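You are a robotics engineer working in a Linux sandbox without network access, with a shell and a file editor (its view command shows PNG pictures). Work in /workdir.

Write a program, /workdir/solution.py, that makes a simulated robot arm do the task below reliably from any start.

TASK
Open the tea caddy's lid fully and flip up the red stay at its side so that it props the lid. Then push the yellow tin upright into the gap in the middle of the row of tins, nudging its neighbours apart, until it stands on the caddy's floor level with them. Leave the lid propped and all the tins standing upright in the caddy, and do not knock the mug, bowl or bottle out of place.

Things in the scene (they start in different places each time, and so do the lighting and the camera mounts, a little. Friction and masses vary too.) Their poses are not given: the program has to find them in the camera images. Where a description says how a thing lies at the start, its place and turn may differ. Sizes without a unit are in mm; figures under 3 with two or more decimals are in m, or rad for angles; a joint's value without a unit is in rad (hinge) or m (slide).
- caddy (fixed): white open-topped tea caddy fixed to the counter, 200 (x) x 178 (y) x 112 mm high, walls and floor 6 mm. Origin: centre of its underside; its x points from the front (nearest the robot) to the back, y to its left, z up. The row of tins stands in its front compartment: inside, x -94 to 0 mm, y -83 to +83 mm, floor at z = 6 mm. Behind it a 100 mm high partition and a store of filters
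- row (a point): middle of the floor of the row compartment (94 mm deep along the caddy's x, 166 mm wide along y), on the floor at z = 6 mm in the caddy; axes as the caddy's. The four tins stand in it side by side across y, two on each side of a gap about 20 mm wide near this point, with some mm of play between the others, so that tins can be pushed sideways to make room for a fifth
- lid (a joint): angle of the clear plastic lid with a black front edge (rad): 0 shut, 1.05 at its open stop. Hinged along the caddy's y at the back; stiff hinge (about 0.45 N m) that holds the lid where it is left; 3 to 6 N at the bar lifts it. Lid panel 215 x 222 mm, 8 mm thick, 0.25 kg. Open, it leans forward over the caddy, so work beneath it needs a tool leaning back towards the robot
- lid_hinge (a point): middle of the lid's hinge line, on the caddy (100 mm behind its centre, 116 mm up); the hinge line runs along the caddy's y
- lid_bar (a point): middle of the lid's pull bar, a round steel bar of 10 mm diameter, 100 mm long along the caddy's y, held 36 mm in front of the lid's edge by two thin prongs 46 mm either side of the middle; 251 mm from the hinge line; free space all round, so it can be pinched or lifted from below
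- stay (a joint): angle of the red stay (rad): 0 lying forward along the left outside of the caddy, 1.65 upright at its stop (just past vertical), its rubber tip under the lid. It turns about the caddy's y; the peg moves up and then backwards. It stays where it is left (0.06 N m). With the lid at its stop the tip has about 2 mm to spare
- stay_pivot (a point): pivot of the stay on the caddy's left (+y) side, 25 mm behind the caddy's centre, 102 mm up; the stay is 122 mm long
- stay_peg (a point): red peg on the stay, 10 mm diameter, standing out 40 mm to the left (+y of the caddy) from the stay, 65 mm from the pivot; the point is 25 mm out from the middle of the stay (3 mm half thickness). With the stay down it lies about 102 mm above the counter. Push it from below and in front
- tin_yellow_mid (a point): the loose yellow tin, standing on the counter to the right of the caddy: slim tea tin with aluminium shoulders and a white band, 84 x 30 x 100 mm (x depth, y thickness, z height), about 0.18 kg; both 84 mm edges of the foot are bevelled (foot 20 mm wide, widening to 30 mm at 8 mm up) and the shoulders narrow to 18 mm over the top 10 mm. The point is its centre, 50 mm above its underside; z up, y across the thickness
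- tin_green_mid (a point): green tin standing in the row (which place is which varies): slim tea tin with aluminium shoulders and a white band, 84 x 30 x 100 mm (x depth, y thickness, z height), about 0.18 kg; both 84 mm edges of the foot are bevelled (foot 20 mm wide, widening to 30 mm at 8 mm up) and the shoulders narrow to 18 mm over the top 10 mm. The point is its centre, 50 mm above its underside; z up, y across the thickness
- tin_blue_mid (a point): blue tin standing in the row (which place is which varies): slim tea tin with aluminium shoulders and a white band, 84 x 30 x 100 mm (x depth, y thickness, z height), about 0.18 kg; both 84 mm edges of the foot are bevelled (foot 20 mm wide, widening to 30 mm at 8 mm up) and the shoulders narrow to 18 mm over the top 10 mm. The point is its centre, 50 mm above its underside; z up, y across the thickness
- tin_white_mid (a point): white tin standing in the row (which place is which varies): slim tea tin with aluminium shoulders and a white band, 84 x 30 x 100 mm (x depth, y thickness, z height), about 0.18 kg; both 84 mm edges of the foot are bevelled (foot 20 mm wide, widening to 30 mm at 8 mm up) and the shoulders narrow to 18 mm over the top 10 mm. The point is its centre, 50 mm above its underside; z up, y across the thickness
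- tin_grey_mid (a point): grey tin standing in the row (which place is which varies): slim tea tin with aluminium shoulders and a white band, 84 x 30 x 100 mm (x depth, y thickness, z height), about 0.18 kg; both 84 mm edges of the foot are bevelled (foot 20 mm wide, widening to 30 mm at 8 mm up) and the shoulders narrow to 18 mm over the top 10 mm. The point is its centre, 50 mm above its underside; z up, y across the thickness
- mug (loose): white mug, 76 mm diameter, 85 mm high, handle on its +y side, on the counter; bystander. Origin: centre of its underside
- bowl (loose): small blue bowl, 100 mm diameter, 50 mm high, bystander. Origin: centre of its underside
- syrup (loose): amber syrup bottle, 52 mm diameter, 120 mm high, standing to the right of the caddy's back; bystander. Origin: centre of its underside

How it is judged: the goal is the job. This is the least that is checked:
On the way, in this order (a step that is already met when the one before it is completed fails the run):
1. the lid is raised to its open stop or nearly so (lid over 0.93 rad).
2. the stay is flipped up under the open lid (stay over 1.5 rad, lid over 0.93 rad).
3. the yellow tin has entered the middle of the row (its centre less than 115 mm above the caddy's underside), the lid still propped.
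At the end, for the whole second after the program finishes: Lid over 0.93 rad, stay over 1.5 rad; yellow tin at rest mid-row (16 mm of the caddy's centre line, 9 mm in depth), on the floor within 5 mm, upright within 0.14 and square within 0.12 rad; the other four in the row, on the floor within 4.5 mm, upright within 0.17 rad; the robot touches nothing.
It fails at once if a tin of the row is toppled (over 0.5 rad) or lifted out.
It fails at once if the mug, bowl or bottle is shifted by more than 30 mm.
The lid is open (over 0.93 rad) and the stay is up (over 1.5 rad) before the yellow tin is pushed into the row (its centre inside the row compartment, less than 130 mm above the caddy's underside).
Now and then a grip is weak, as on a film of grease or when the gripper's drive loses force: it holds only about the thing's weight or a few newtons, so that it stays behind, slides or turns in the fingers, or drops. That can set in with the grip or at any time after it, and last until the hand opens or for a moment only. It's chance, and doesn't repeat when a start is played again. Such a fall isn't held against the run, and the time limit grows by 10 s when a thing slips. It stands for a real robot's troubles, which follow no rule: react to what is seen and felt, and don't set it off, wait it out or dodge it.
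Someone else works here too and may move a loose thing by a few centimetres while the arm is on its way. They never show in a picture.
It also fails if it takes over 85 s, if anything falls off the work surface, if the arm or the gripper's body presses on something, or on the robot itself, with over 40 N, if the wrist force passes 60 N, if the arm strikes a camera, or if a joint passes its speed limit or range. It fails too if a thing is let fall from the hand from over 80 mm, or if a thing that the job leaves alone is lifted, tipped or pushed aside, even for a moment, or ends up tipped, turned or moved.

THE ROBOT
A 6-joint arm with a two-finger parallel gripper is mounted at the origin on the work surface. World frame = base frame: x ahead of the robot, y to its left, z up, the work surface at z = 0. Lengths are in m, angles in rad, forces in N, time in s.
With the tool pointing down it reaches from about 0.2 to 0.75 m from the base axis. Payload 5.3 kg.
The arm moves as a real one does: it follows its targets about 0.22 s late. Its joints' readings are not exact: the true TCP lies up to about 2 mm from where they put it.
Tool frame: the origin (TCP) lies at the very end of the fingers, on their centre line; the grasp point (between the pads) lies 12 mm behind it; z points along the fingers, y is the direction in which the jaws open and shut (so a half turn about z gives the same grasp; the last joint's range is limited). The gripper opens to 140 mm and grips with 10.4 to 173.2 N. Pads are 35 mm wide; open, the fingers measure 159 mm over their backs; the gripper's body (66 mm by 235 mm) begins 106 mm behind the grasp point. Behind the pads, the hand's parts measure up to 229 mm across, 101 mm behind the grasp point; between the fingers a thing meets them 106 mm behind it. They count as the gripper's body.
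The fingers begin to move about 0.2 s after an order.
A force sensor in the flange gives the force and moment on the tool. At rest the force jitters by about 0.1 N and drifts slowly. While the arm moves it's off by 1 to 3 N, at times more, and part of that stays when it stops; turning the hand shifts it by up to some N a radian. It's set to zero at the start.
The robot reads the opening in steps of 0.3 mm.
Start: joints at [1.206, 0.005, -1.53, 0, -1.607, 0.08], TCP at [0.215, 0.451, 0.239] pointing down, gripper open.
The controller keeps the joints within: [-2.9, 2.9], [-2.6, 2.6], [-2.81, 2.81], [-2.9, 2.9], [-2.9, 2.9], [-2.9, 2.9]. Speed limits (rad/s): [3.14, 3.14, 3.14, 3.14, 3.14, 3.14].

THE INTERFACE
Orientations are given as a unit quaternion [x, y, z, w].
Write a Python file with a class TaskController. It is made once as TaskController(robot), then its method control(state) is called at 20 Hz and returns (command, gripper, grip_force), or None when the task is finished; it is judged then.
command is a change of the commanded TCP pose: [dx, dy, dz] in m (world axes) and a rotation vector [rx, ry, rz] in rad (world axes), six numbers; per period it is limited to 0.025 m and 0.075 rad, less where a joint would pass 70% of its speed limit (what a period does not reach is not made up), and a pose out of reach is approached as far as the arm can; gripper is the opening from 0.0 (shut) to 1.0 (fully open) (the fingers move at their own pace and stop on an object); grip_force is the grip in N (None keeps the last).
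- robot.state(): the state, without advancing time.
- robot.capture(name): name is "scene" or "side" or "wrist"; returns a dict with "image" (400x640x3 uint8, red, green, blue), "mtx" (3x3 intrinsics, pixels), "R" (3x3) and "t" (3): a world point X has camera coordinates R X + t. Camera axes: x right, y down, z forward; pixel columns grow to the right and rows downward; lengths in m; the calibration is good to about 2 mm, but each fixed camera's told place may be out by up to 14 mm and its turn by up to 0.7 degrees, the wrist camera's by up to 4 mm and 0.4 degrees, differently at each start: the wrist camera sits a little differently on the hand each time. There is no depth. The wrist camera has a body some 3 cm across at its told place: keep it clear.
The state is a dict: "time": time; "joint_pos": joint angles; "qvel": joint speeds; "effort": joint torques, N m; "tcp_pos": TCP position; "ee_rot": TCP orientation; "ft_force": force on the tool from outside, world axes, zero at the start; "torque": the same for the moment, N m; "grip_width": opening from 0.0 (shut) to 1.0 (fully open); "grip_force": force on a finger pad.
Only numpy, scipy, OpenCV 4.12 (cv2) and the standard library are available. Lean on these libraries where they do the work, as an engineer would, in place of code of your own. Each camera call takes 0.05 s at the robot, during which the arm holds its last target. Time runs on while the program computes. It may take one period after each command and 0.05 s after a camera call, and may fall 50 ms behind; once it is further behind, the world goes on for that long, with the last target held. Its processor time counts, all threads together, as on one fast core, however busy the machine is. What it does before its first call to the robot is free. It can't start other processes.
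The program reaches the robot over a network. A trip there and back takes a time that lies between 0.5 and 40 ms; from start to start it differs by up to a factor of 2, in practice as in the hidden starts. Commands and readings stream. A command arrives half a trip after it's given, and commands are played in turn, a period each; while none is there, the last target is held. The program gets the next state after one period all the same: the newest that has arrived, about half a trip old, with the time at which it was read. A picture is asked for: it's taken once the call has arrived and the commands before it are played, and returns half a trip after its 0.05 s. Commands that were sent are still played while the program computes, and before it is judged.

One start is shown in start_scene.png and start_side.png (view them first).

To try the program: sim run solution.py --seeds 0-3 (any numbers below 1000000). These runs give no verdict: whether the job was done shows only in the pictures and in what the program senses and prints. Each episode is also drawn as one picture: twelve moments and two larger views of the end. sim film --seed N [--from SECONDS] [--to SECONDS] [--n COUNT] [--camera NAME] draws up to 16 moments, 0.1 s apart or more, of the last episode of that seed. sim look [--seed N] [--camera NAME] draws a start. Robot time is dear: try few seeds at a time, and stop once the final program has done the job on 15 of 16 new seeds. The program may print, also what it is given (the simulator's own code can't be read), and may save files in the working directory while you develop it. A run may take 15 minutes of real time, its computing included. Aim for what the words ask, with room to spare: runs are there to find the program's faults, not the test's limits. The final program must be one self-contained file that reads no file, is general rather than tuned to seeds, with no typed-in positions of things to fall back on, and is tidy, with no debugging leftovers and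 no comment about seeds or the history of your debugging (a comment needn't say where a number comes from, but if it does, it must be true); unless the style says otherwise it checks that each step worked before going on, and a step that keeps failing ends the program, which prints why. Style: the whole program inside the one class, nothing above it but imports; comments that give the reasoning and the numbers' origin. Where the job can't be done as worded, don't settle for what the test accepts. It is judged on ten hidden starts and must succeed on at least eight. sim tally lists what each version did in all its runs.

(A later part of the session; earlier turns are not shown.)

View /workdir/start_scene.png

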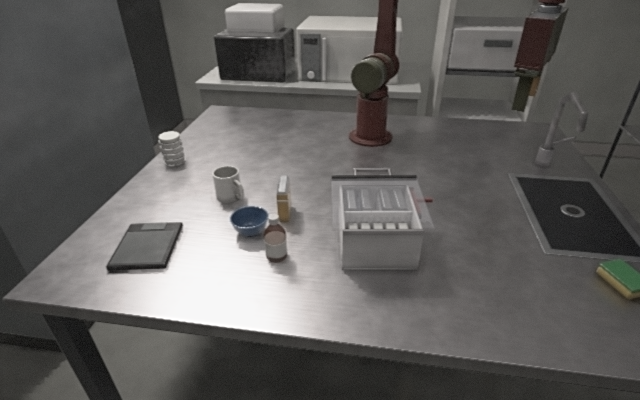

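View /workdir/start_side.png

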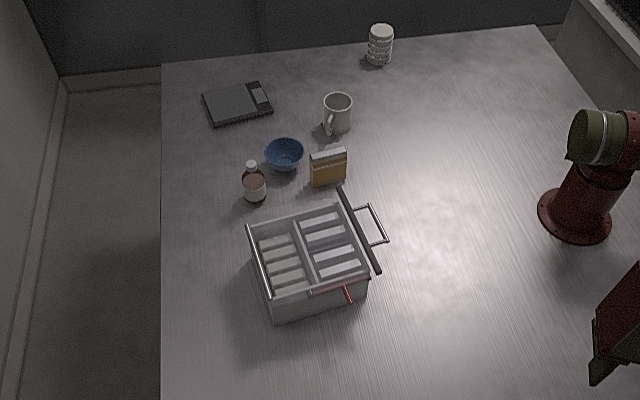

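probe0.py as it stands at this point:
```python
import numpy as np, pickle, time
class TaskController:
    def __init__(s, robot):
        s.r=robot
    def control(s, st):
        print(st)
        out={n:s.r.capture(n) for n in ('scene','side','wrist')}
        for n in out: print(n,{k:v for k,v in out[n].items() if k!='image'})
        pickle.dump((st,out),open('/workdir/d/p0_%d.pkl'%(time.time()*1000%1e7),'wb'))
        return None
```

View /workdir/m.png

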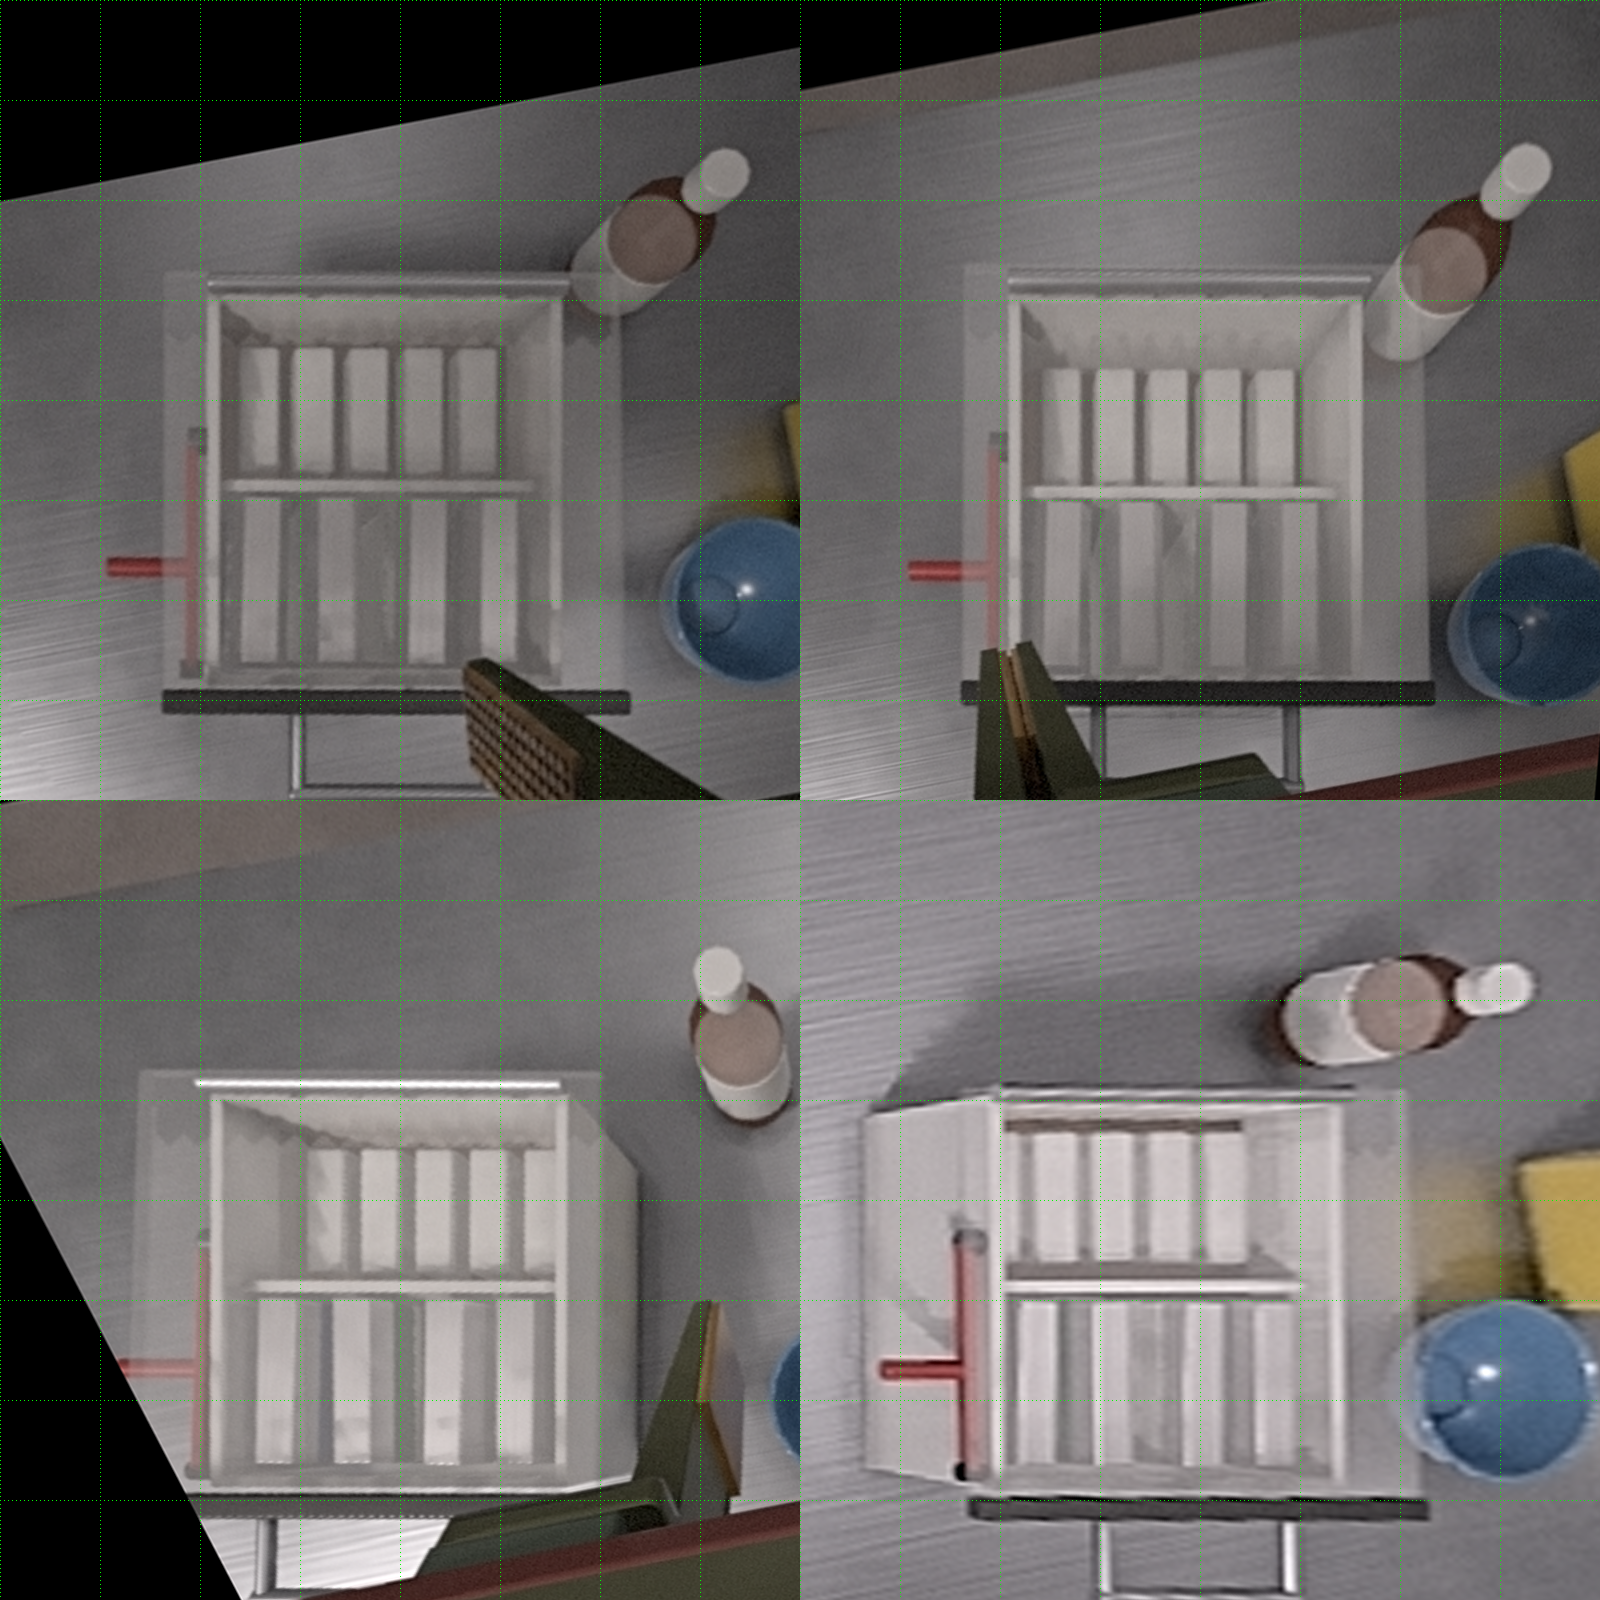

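```bash
cd /workdir; cat > t1.py <<'E'
import pickle,glob,cv2,numpy as np
from scipy.spatial.transform import Rotation as Ro
log,pics=pickle.load(open(glob.glob('d/p1*')[0],'rb'))
def proj(c,X):
    u=(X@c['R'].T+c['t'])@c['mtx'].T; return u[...,:2]/u[...,2:]
tiles=[]
for k in (1,2,3):
    st,o=pics[k];c=o['wrist'];R=Ro.from_quat(st['ee_rot']).as_matrix();w=st['grip_width']*.07
    print(k,R.T@(-c['R'].T@c['t']-st['tcp_pos']))
    S=4;im=cv2.resize(c['image'][200:350,170:490,::-1],None,fx=S,fy=S,interpolation=cv2.INTER_CUBIC)
    im=np.clip(im*1.8,0,255).astype(np.uint8)
    for s in (1,-1):
        for p in [(.0175,w,0),(-.0175,w,0),(.0175,w+.0095,0),(.0175,w,-.024),(.0175,w,-.05),(.0175,w+.0095,-.05),(.0175,w+.0095,-.1),(.0175,w,-.1)]:
            u=proj(c,st['tcp_pos']+R@(np.array(p)*[1,s,1])); cv2.circle(im,tuple(((u-[170,200]+.5)*S).astype(int)),2,(0,255,255),-1)
    tiles.append(im)
cv2.imwrite('m.png',np.vstack(tiles))
E
python3 t1.py
```

View /workdir/m.png

```text
1 [ 0.098442    0.00030525 -0.20764957]
2 [ 9.82914842e-02  1.87299105e-04 -2.07556730e-01]
3 [ 0.09839824  0.00030911 -0.20761447]
```

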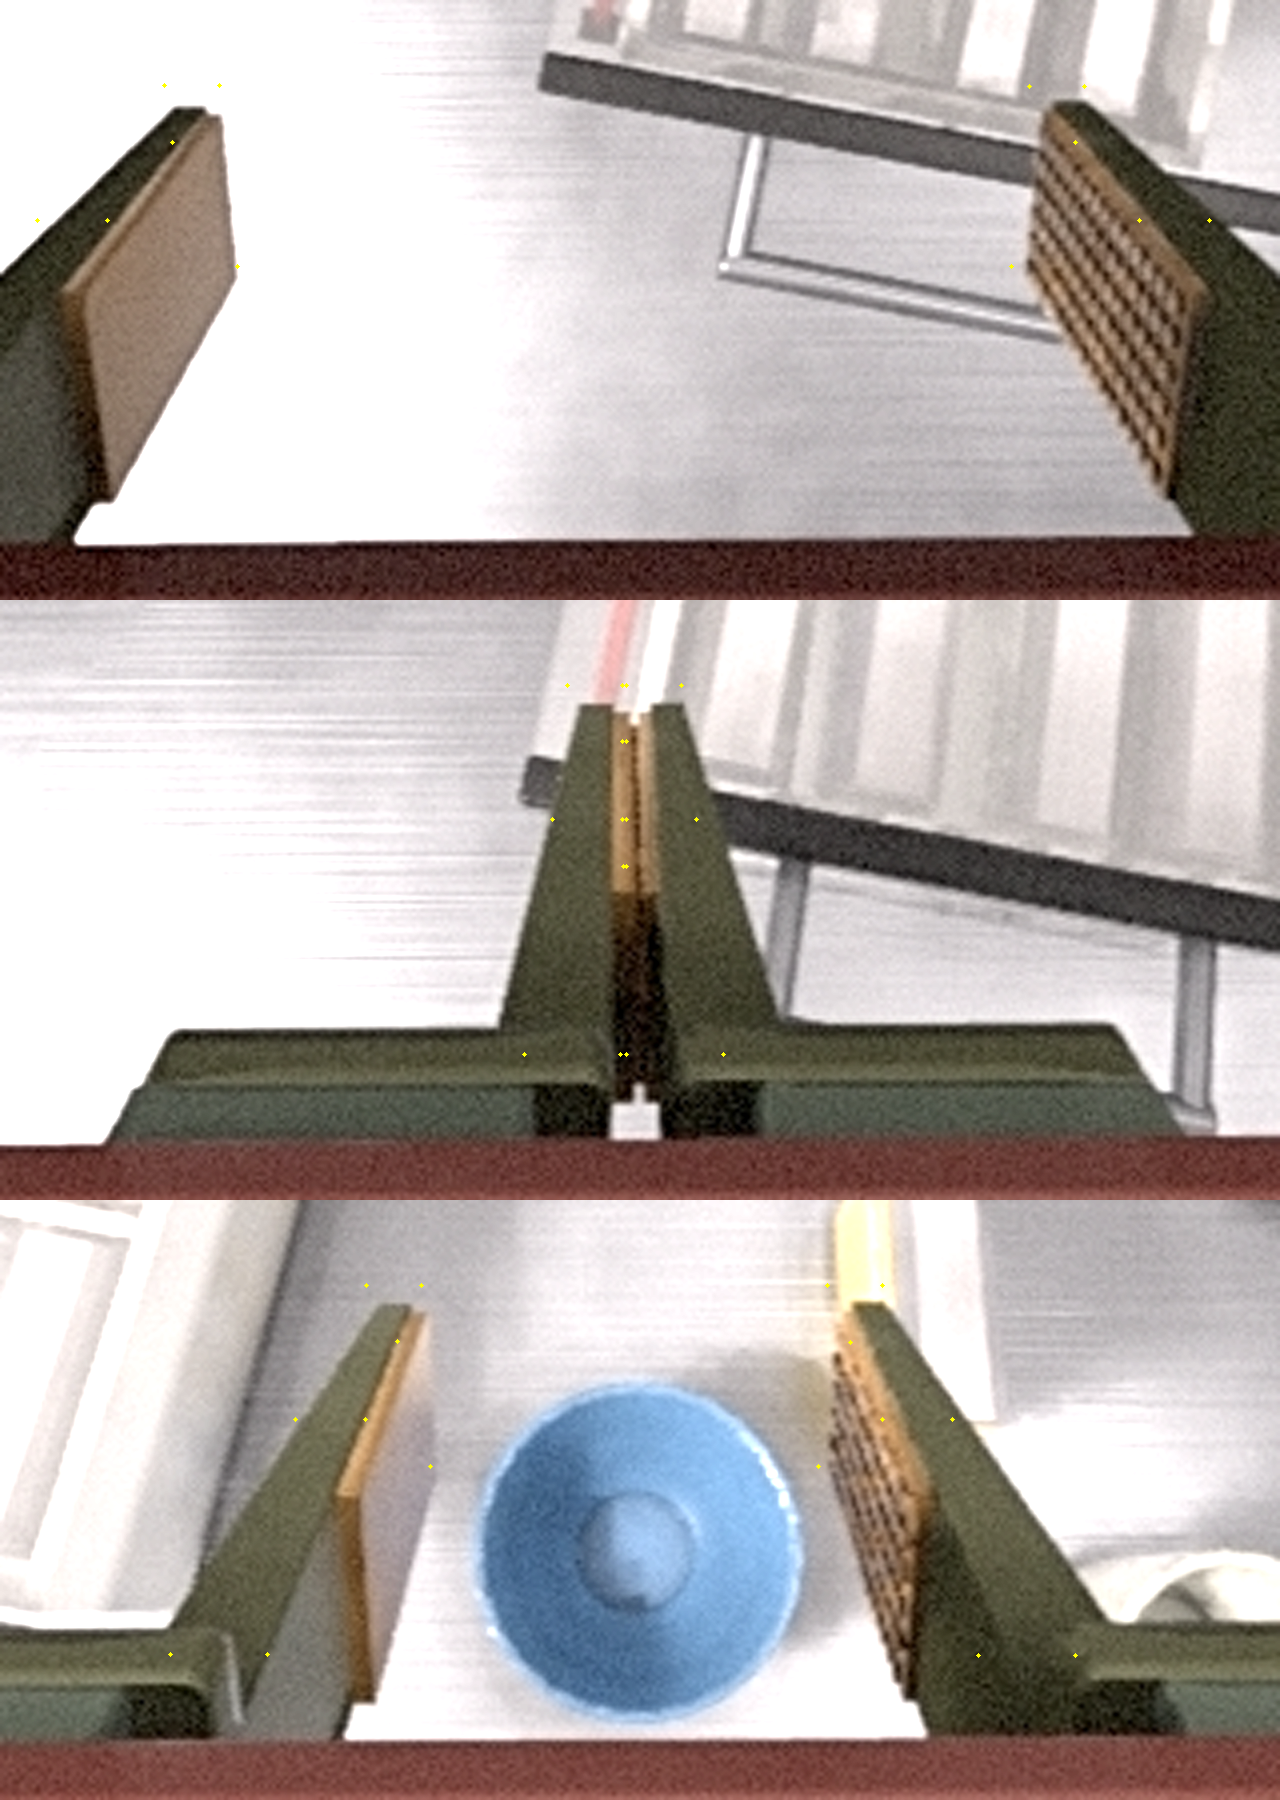

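```bash
cd /workdir; cat > vis.py <<'E'
import cv2, numpy as np
from scipy.spatial.transform import Rotation
LIGHT,RED,YELLOW=0,1,2
def frame(pos=(0,0,0),rot=None):
    pos=np.asarray(pos,float)
    m=np.eye(3) if rot is None else rot.as_matrix()
    T=np.zeros(np.broadcast_shapes(pos.shape[:-1],m.shape[:-2])+(4,4)); T[...,:3,:3]=m; T[...,:3,3]=pos; T[...,3,3]=1
    return T
def planar(p,z=0.):
    p=np.asarray(p,float)
    return frame(np.stack([p[...,0],p[...,1],0*p[...,0]+z],-1),Rotation.from_rotvec(p[...,2:3]*[0,0,1]))
def view(c):
    rgb=cv2.GaussianBlur(c['image'].astype(np.float32),(0,0),1.0)
    r,g,b=cv2.split(rgb)
    ch=np.vstack([np.log((r+g+b)/3+10),(r-g)/(r+15)*2,(np.minimum(r,g)-b)/(g+15)*2])
    grad=np.dstack([cv2.Sobel(ch,-1,1,0,scale=1/8),cv2.Sobel(ch,-1,0,1,scale=1/8)]).reshape(3,400,640,2)
    grad[:,:2]=grad[:,-2:]=grad[:,:,:2]=grad[:,:,-2:]=0
    return dict(P=c['mtx']@np.c_[c['R'],c['t']],eye=-c['R'].T@c['t'],ch=ch.reshape(3,400,640),grad=grad,image=c['image'])
def outline(corners,ch,sign,step=.008,sides=None,w=1.):
    c=np.array(corners,float)/1000; n=np.cross(c[1]-c[0],c[2]-c[1]); n/=np.linalg.norm(n); rows=[]
    for i in (range(len(c)) if sides is None else sides):
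        a,d=c[i],c[(i+1)%len(c)]-c[i]; L=np.linalg.norm(d); k=max(2,round(L/step))
        for u in (np.arange(k)+.5)/k: rows.append(np.r_[a+u*d,d/L,n,ch,sign,w])
    return np.array(rows)
def flat(x0,x1,y0,y1,z): return [(x0,y0,z),(x1,y0,z),(x1,y1,z),(x0,y1,z)]
def resp(v,m,T):
    M=(v['P']@T).astype(np.float32); m32=m.astype(np.float32)
    h=M[:,:,:3]@m32[:,:3].T+M[:,:,3:]; d=M[:,:,:3]@m32[:,3:6].T
    u,w=h[:,0]/h[:,2],h[:,1]/h[:,2]
    du,dw=d[:,0]-u*d[:,2],d[:,1]-w*d[:,2]
    g=cv2.remap(v['grad'].reshape(-1,640,2),u,np.clip(w,0,399)+400*m32[:,9],cv2.INTER_LINEAR)
    s=(g[...,0]*dw-g[...,1]*du)/(np.hypot(du,dw)+1e-9)
    s=np.where(m32[:,10]==0,abs(s),s*m32[:,10])
    s=s/np.sqrt((abs(s)+.02)*.1)
    eye=np.einsum('nji,nj->ni',T[:,:3,:3],v['eye']-T[:,:3,3])
    front=eye@m[:,6:9].T>(m[:,:3]*m[:,6:9]).sum(1)
    return np.clip(s,-1.5,1.5)*front*m32[:,11]
def score(vs,m,T): return sum(resp(v,m,T).mean(1) for v in vs)
def grid(c,span,step):
    ax=[x+s*np.arange(-round(r/s),round(r/s)+1) for x,r,s in zip(c,span,step)]
    return np.stack(np.meshgrid(*ax),-1).reshape(-1,len(c))
def search(vs,m,pose,c,span,step):
    step=np.array(step,float)
    for _ in range(5):
        G=grid(c,span,step); s=score(vs,m,pose(G)); c=G[s.argmax()]; span,step=step,step/2
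    return c,s.max()
def proj(v,X):
    h=X@v['P'][:,:3].T+v['P'][:,3]; return h[...,:2]/h[...,2:]
def back(v,uv,z):
    d=np.linalg.solve(v['P'][:,:3],np.c_[uv,np.ones(len(uv))].T).T
    return v['eye']+d*((z-v['eye'][2])/d[:,2:])
def draw(v,m,T,S=2,crop=True,gain=1.3):
    im=np.clip(cv2.resize(v['image'][...,::-1],None,fx=S,fy=S,interpolation=cv2.INTER_CUBIC)*gain,0,255).astype(np.uint8)
    r=resp(v,m,T[None])[0]; U=proj(v,m[:,:3]@T[:3,:3].T+T[:3,3])
    for u,s in zip(U,r):
        if s!=0: cv2.circle(im,tuple(((u+.5)*S*16-8).astype(int)),20,(0,255,0) if s>.15 else (255,0,255),-1,cv2.LINE_AA,4)
    return im
BOX=np.vstack([outline(flat(-94,94,83,89,112),LIGHT,1,sides=(0,2)),outline(flat(-94,94,-89,-83,112),LIGHT,1,sides=(0,2)),
   outline(flat(0,6,-80,80,100),LIGHT,1,sides=(1,3))])
def strip(x0=-115,x1=-105,z0=116,z1=124):
    return np.vstack([outline(flat(x0,x1,-111,111,z1),LIGHT,-1,sides=(0,1,2)),outline(flat(x0,x1,-111,111,z0),LIGHT,-1,sides=(3,))])
PEG=outline(flat(-45,-35,112,139,102),RED,1,step=.004,sides=(1,2,3))
SHUT=np.vstack([BOX,strip(),PEG])
def coarse(v):
    red=cv2.morphologyEx(v['ch'][RED],cv2.MORPH_TOPHAT,np.ones((11,11)))
    w,u=np.nonzero(red>.15); X=back(v,np.c_[u,w],.102)
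    ok=(np.hypot(X[:,0],X[:,1])>.3)&(np.hypot(X[:,0],X[:,1])<.85)
    X=X[ok][np.argsort(-red[w,u][ok])[:150]]
    yaw=np.arange(-.7,.71,.025); off=Rotation.from_euler('z',yaw).apply([-.04,.125,0])
    G=X[:,None]-off; G[...,2]=yaw; G=G.reshape(-1,3)
    s=score([v],SHUT[::2],planar(G))
    return search([v],SHUT,planar,G[s.argmax()],(.01,.01,.04),(.002,.002,.01))
E
cat > t2.py <<'E'
from vis import *
import pickle,glob,time
log,pics=pickle.load(open(glob.glob('d/p1*')[0],'rb'))
c=pics[0][1]['side'];t=time.process_time();v=view(c);p,s=coarse(v);print(p,s,time.process_time()-t)
for k in (1,2,3,4,5):
    w=view(pics[k][1]['wrist']);t=time.process_time();q,s=search([w],np.vstack([BOX,PEG]),planar,p,(.025,.025,.06),(.0025,.0025,.02));print(q.round(4),s,time.process_time()-t)
    if k==1: cv2.imwrite('w.png',draw(w,SHUT,planar(q),4)[100:1200,1100:2100])
    T=planar(q)
    for side in (1,3):
        m=outline(flat(-115,-105,-111,111,120),LIGHT,-1,sides=(side,))
        print('  side',side,[round(search([w],m,lambda G:T@frame(np.c_[G,0*G,0*G+dz]),[0],[.008],[.001])[0][0]*1000,1) for dz in (-.004,0,.004,.008)])
ims=[]
for i in range(4,13):
    c2=dict(c,image=cv2.imread('pics/look_%d.png'%i)[...,::-1].copy());v=view(c2);p,s=coarse(v);print(p.round(3),s);ims.append(draw(v,SHUT,planar(p),2)[300:760,380:920])
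cv2.imwrite('m.png',np.vstack([np.hstack(ims[i*3:i*3+3]) for i in range(3)]))
E
python3 t2.py
```

View /workdir/m.png

View /workdir/w.png

```text
[ 0.61439064 -0.01497566 -0.184375  ] 0.88301563 0.25398001700000017
[ 0.6142 -0.024  -0.1931] 0.86027086 0.16079002500000006
  side 1 [np.float64(3.5), np.float64(3.8), np.float64(4.1), np.float64(4.3)]
  side 3 [np.float64(1.2), np.float64(1.6), np.float64(2.4), np.float64(2.8)]
[ 0.6139 -0.0245 -0.1944] 0.8045867 0.05763403700000014
  side 1 [np.float64(7.2), np.float64(6.6), np.float64(6.0), np.float64(5.2)]
  side 3 [np.float64(4.9), np.float64(4.2), np.float64(3.9), np.float64(3.4)]
[ 0.6133 -0.0261 -0.1919] 0.8183009 0.15733498599999995
  side 1 [np.float64(3.2), np.float64(3.6), np.float64(4.1), np.float64(4.4)]
  side 3 [np.float64(-0.1), np.float64(0.4), np.float64(1.2), np.float64(1.8)]
[ 0.6135 -0.0239 -0.1894] 0.6012758 0.13034965300000012
  side 1 [np.float64(6.1), np.float64(-7.6), np.float64(5.2), np.float64(-3.5)]
  side 3 [np.float64(-3.3), np.float64(-6.4), np.float64(0.9), np.float64(2.7)]
[ 0.6136 -0.0276 -0.1931] 0.882641 0.13812822400000035
  side 1 [np.float64(2.9), np.float64(2.8), np.float64(2.7), np.float64(3.2)]
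  side 3 [np.float64(0.4), np.float64(1.2), np.float64(1.4), np.float64(2.2)]
[0.584 0.137 0.233] 0.7674962
[ 0.611  0.007 -0.154] 0.440059
[0.605 0.05  0.041] 0.6282282
[ 0.654  0.062 -0.091] 0.44396022
[ 0.661  0.07  -0.04 ] 0.49005613
[ 0.629  0.105 -0.027] 0.64745307
[ 0.612  0.124 -0.054] 0.897037
[0.621 0.069 0.159] 0.61268663
[0.614 0.065 0.11 ] 0.55180985
```

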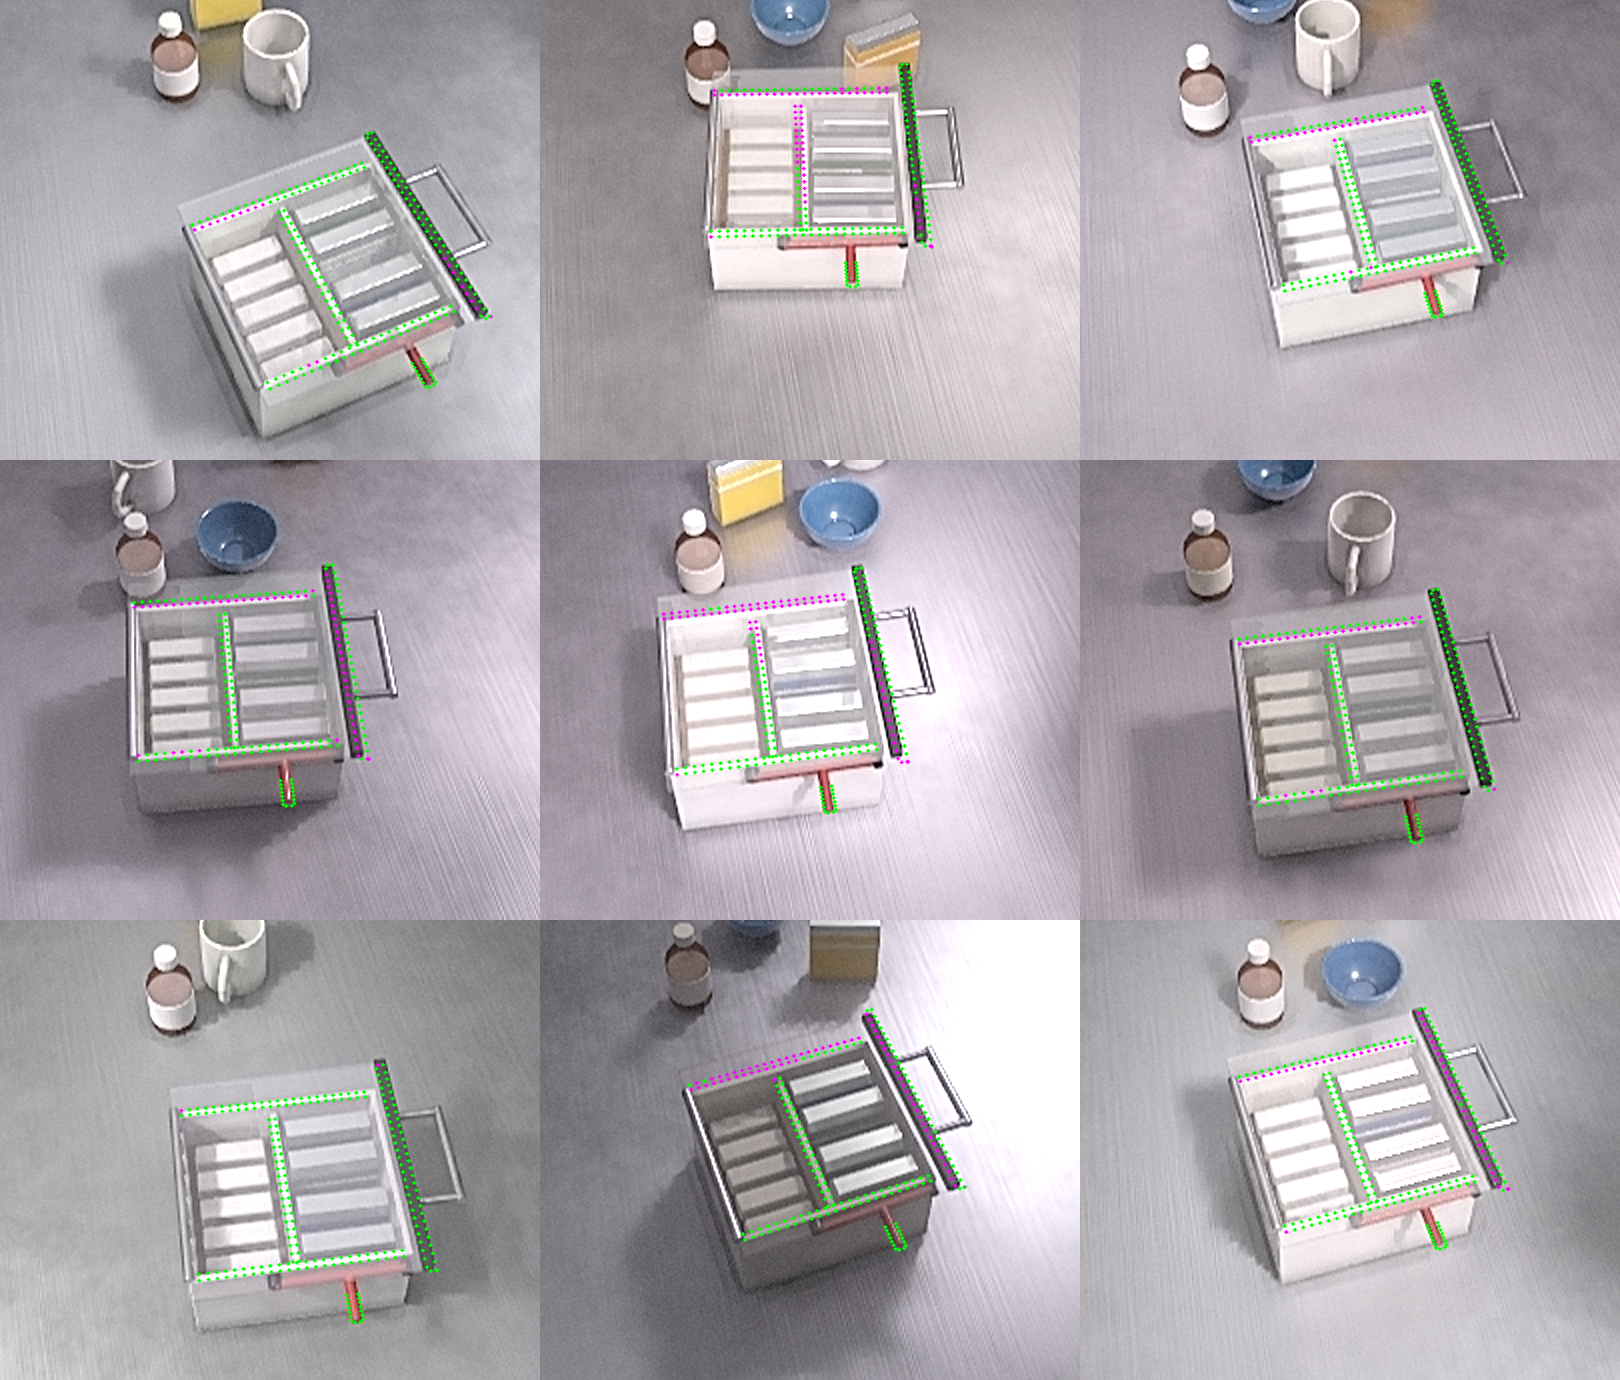

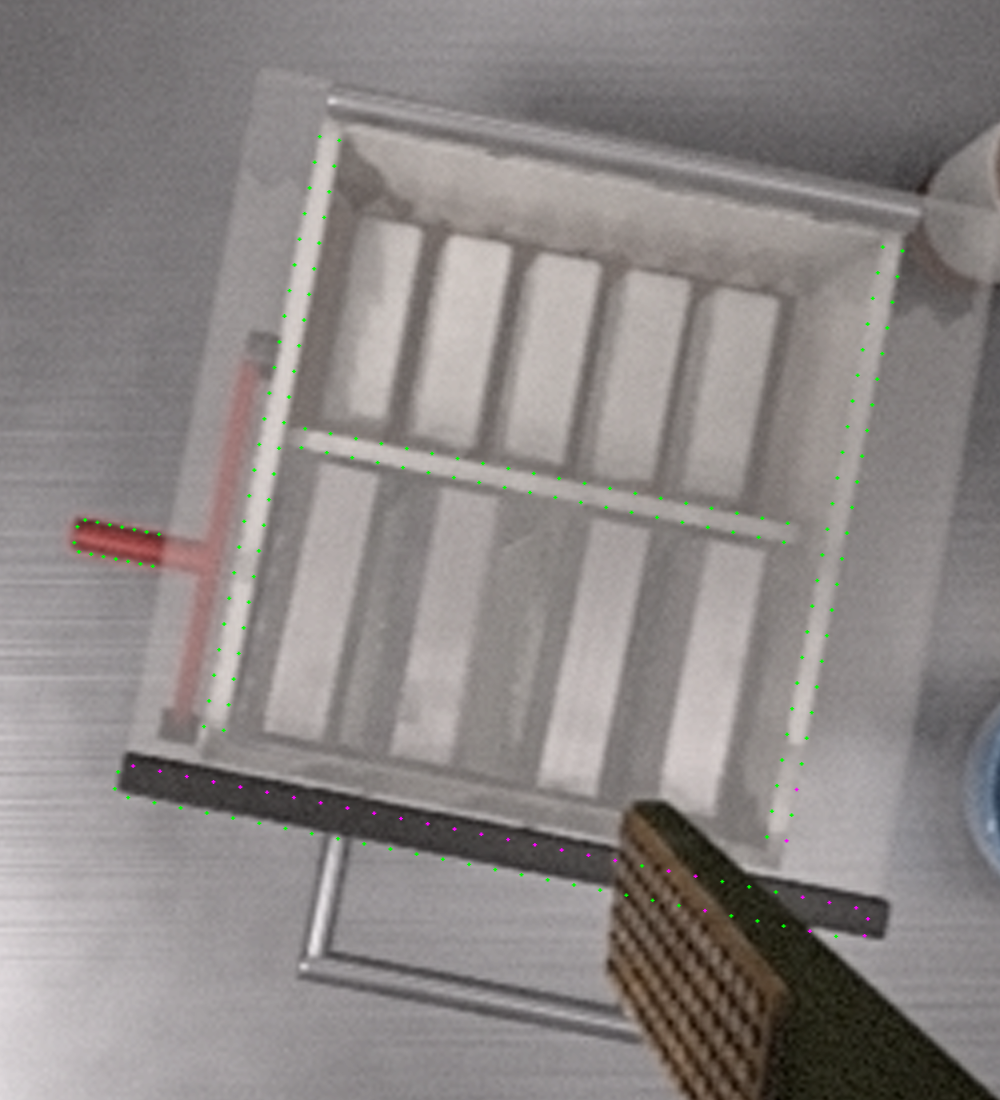

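```bash
cd /workdir; mkdir -p s0; sed -i "s#print(st)#pass#; /for n in out: print/d; s#d/p0_%d#s0/%012d#; s#%1e7#%1e11#" probe0.py; sim run probe0.py --seeds 1-14 | tail -3; cat > t3.py <<'E'
from vis import *
import pickle,glob,time
ims=[];fs=[]
for f in sorted(glob.glob('s0/*')):
    st,o=pickle.load(open(f,'rb'))
    v=view(o['side']);p,s=coarse(v)
    vs=[v,view(o['scene'])]
    G=grid((.55,-.2,.045),(.25,.3,0),(.005,.005,1));sc=0
    for w in vs:
        m=cv2.GaussianBlur(np.clip((w['ch'][2]-.4)/.4,0,1)*(w['ch'][1]<.7),(0,0),5)
        u=proj(w,G).astype(np.float32);sc=sc+cv2.remap(m.astype(np.float32),u[None],None,1)[0]
    t=G[sc.argmax()]
    u=proj(v,t).astype(int)
    R=Rotation.from_quat(st['ee_rot']).as_matrix();c=o['wrist']
    print(p.round(3),round(s,2),t[:2].round(3),round(sc.max(),2),(np.linalg.inv(planar(p))@np.r_[t,1])[:2].round(3),v['ch'][:,u[1],u[0]].round(2),(R.T@(-c['R'].T@c['t']-st['tcp_pos'])).round(4),(Rotation.from_matrix(R.T@c['R'].T).as_euler('xyz')).round(3),c['mtx'][[0,0,1],[0,2,2]].round(1))
    b=np.vstack([np.hstack([cv2.warpPerspective(w['image'],w['P']@np.array([[0,-.002,.85],[-.002,0,.25],[0,0,.05],[0,0,1]]),(360,230),flags=cv2.WARP_INVERSE_MAP|1)]) for w in vs[:1]]);ims.append(b)
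    fs.append(c['image'][210:350,100:540])
cv2.imwrite('m.png',np.vstack([np.hstack((ims+ims)[i*4:i*4+4]) for i in range(4)]+[cv2.resize(np.vstack([np.hstack(fs[i*3:i*3+3]) for i in range(3)]),(1440,458))])[...,::-1])
E
python3 t3.py
```

View /workdir/m.png

```text
seed 14: ran (1.52 s)
  peaks (forces smoothed over 0.04 s; joint_speed as a share of its limit): {'wrist_N': 0.04, 'joint_speed': 0.0}
14 run
[0.589 0.034 0.029] 0.88 [ 0.47  -0.365] 0.91 [-0.131 -0.395] [4.99 0.39 0.77] [ 9.840e-02  2.000e-04 -2.076e-01] [-0.302 -0.     1.57 ] [321.7 325.9 198.4]
[ 0.635  0.014 -0.16 ] 0.94 [ 0.495 -0.165] 0.25 [-0.11  -0.199] [4.92 0.33 0.49] [ 9.840e-02  2.000e-04 -2.076e-01] [-0.302 -0.     1.57 ] [321.7 325.9 198.4]
[0.59  0.146 0.18 ] 0.97 [ 0.6  -0.27] 0.87 [-0.065 -0.411] [4.93 0.25 0.86] [ 9.840e-02  2.000e-04 -2.076e-01] [-0.302 -0.     1.57 ] [321.7 325.9 198.4]
[ 0.642  0.043 -0.158] 0.93 [ 0.46  -0.315] 0.15 [-0.123 -0.383] [4.51 0.34 0.5 ] [ 9.840e-02  2.000e-04 -2.076e-01] [-0.302 -0.     1.57 ] [321.7 325.9 198.4]
[ 0.656  0.057 -0.079] 0.98 [ 0.62 -0.25] 0.81 [-0.012 -0.309] [5.09 0.26 0.81] [ 9.840e-02  2.000e-04 -2.076e-01] [-0.302 -0.     1.571] [321.7 325.9 198.4]
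[ 0.608  0.142 -0.101] 0.97 [ 0.6  -0.32] 0.96 [ 0.038 -0.46 ] [4.86 0.31 0.75] [ 9.840e-02  2.000e-04 -2.076e-01] [-0.302 -0.     1.57 ] [321.7 325.9 198.4]
[ 0.615  0.088 -0.055] 1.04 [ 0.46 -0.4 ] 0.6 [-0.128 -0.496] [4.75 0.38 0.71] [ 9.840e-02  2.000e-04 -2.076e-01] [-0.302 -0.     1.57 ] [321.7 325.9 198.4]
[0.619 0.048 0.112] 0.91 [ 0.53  -0.235] 0.03 [-0.12  -0.271] [4.41 0.24 0.45] [ 9.840e-02  2.000e-04 -2.076e-01] [-0.302 -0.     1.57 ] [321.7 325.9 198.4]
[0.629 0.086 0.126] 0.62 [ 0.61  -0.305] 0.62 [-0.069 -0.386] [5.02 0.34 0.73] [ 9.840e-02  2.000e-04 -2.075e-01] [-0.302 -0.     1.571] [321.7 325.9 198.4]
[ 0.648  0.043 -0.132] 0.81 [ 0.485 -0.195] 0.57 [-0.131 -0.258] [4.91 0.23 0.7 ] [ 9.830e-02  2.000e-04 -2.076e-01] [-0.302 -0.     1.571] [321.7 325.9 198.4]
[ 0.582  0.008 -0.177] 0.99 [ 0.54  -0.365] 0.19 [ 0.025 -0.374] [4.52 0.3  0.51] [ 9.840e-02  2.000e-04 -2.076e-01] [-0.302 -0.     1.57 ] [321.7 325.9 198.4]
[ 0.621  0.128 -0.116] 0.94 [ 0.595 -0.25 ] 0.45 [ 0.018 -0.378] [4.17 0.26 0.64] [ 9.840e-02  2.000e-04 -2.076e-01] [-0.302 -0.     1.571] [321.7 325.9 198.4]
[ 0.626  0.094 -0.092] 1.0 [ 0.515 -0.315] 0.65 [-0.073 -0.418] [4.8  0.32 0.74] [ 9.840e-02  2.000e-04 -2.076e-01] [-0.302 -0.     1.571] [321.7 325.9 198.4]
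[0.647 0.034 0.146] 0.92 [ 0.635 -0.35 ] 0.65 [-0.067 -0.378] [4.61 0.36 0.67] [ 9.830e-02  2.000e-04 -2.076e-01] [-0.302 -0.     1.57 ] [321.7 325.9 198.4]
```

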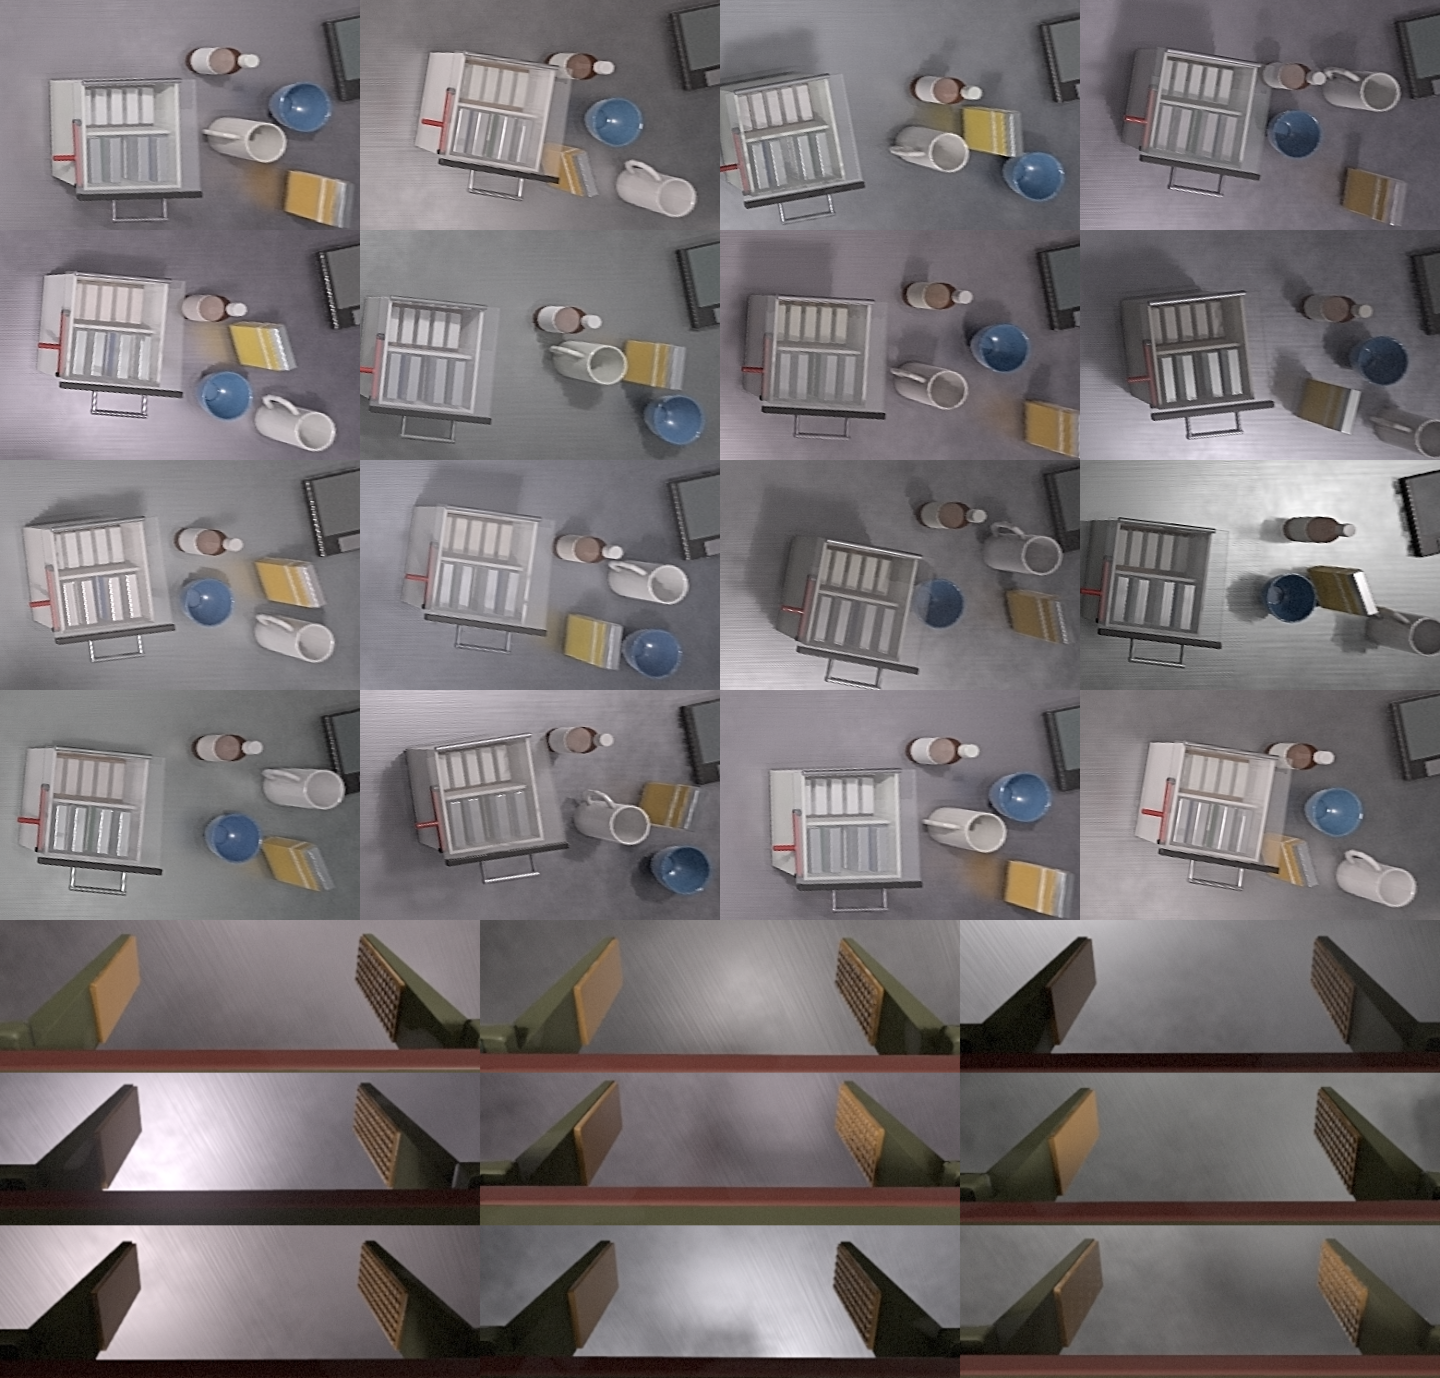

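```bash
cd /workdir; cat > t4.py <<'E'
from vis import *
import pickle,glob,time
from scipy.optimize import minimize
def line(a,b,ch,sign,step=.004):
    a=np.array(a)/1000;d=np.array(b)/1000-a;L=np.linalg.norm(d);k=max(2,round(L/step))
    return np.array([np.r_[a+(i+.5)/k*d,d/L,1,0,-1,ch,sign,1] for i in range(k)])
def fingers(p):
    xt,a,b,zp,xp=p;rows=[]
    for s in (1,-1):
        for A,B,st in (((xt,70+b,-70),(xt,70+a,-2),.008),((xt,70+a-1,0),(xt,73,0),.001),((xp-1,70,-zp),(-xp+1,70,-zp),.004),((-xp,70,-zp-1),(-xp,70,-50),.006)):
            for ch,sg in ((LIGHT,-1),(YELLOW,1)):
                rows.append(line(np.array(A)*[1,s,1],np.array(B)*[1,s,1],ch,sg*s,st))
    return np.vstack(rows)
D=[]
for f in sorted(glob.glob('s0/*'))+glob.glob('d/p0*'):
    st,o=pickle.load(open(f,'rb'));D.append((view(o['wrist']),frame(st['tcp_pos'],Rotation.from_quat(st['ee_rot']))))
p=np.array([16.5,8.5,13,1.5,17])
for it in range(6):
    m=fingers(p)
    r=[search([v],m,lambda G:T@frame(G),[0,0,0],[.007]*3,[.001]*3) for v,T in D]
    O=np.array([x[0] for x in r]);print(p.round(2),O.mean(0).round(4),O.std(0).round(4),np.mean([x[1] for x in r]))
    O0=O-O.mean(0)*[1,0,1]
    p=minimize(lambda p:-np.mean([score([v],fingers(p),(T@frame(o))[None])[0] for (v,T),o in zip(D,O0)]),p,method='Nelder-Mead',options=dict(maxfev=120,initial_simplex=p+np.r_[np.zeros((1,5)),np.eye(5)])).x
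print((O*1000).round(1),[round(x[1],2) for x in r])
cv2.imwrite('m.png',np.vstack([draw(v,m,T@frame(o),4)[860:1340,480:2100] for (v,T),o in list(zip(D,O))[:3]]))
E
python3 t4.py
```

View /workdir/m.png

```text
[16.5  8.5 13.   1.5 17. ] [ 0.0002  0.0008 -0.0031] [0.0018 0.0015 0.0016] 0.8074233
[15.46  8.77 13.86  4.01 14.65] [ 0.      0.0007 -0.0003] [0.0017 0.0014 0.0019] 0.89272326
[15.36  8.92 13.92  4.17 14.57] [ 0.      0.0007 -0.0001] [0.0017 0.0014 0.0019] 0.8924874
[15.35  8.93 13.92  4.17 14.57] [ 0.      0.0007 -0.    ] [0.0018 0.0014 0.0018] 0.8924864
[15.35  8.92 13.94  4.12 14.56] [ 0.      0.0007 -0.0001] [0.0018 0.0014 0.0019] 0.8925677
[15.35  8.93 13.93  4.12 14.58] [ 0.      0.0007 -0.0001] [0.0018 0.0014 0.0019] 0.89253503
[[ 1.6  0.2 -2.6]
 [-1.8  0.9  0.3]
 [-1.4 -1.9  0.1]
 [ 1.1  1.   3.8]
 [ 3.9  1.7  2.8]
 [ 0.7 -0.4 -1.4]
 [ 0.   1.8 -2.7]
 [-0.6 -0.7 -0.8]
 [ 1.2  2.6  0.1]
 [-2.3 -1.9  2.6]
 [-2.9  2.   1.1]
 [ 1.8  0.  -2. ]
 [ 1.   2.8 -1.1]
 [-0.8  1.1 -0.4]
 [-1.3  1.9 -0.8]] [np.float32(0.76), np.float32(0.64), np.float32(0.95), np.float32(0.87), np.float32(0.74), np.float32(0.85), np.float32(1.1), np.float32(1.06), np.float32(0.75), np.float32(1.08), np.float32(1.16), np.float32(0.96), np.float32(0.8), np.float32(0.82), np.float32(0.83)]
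```

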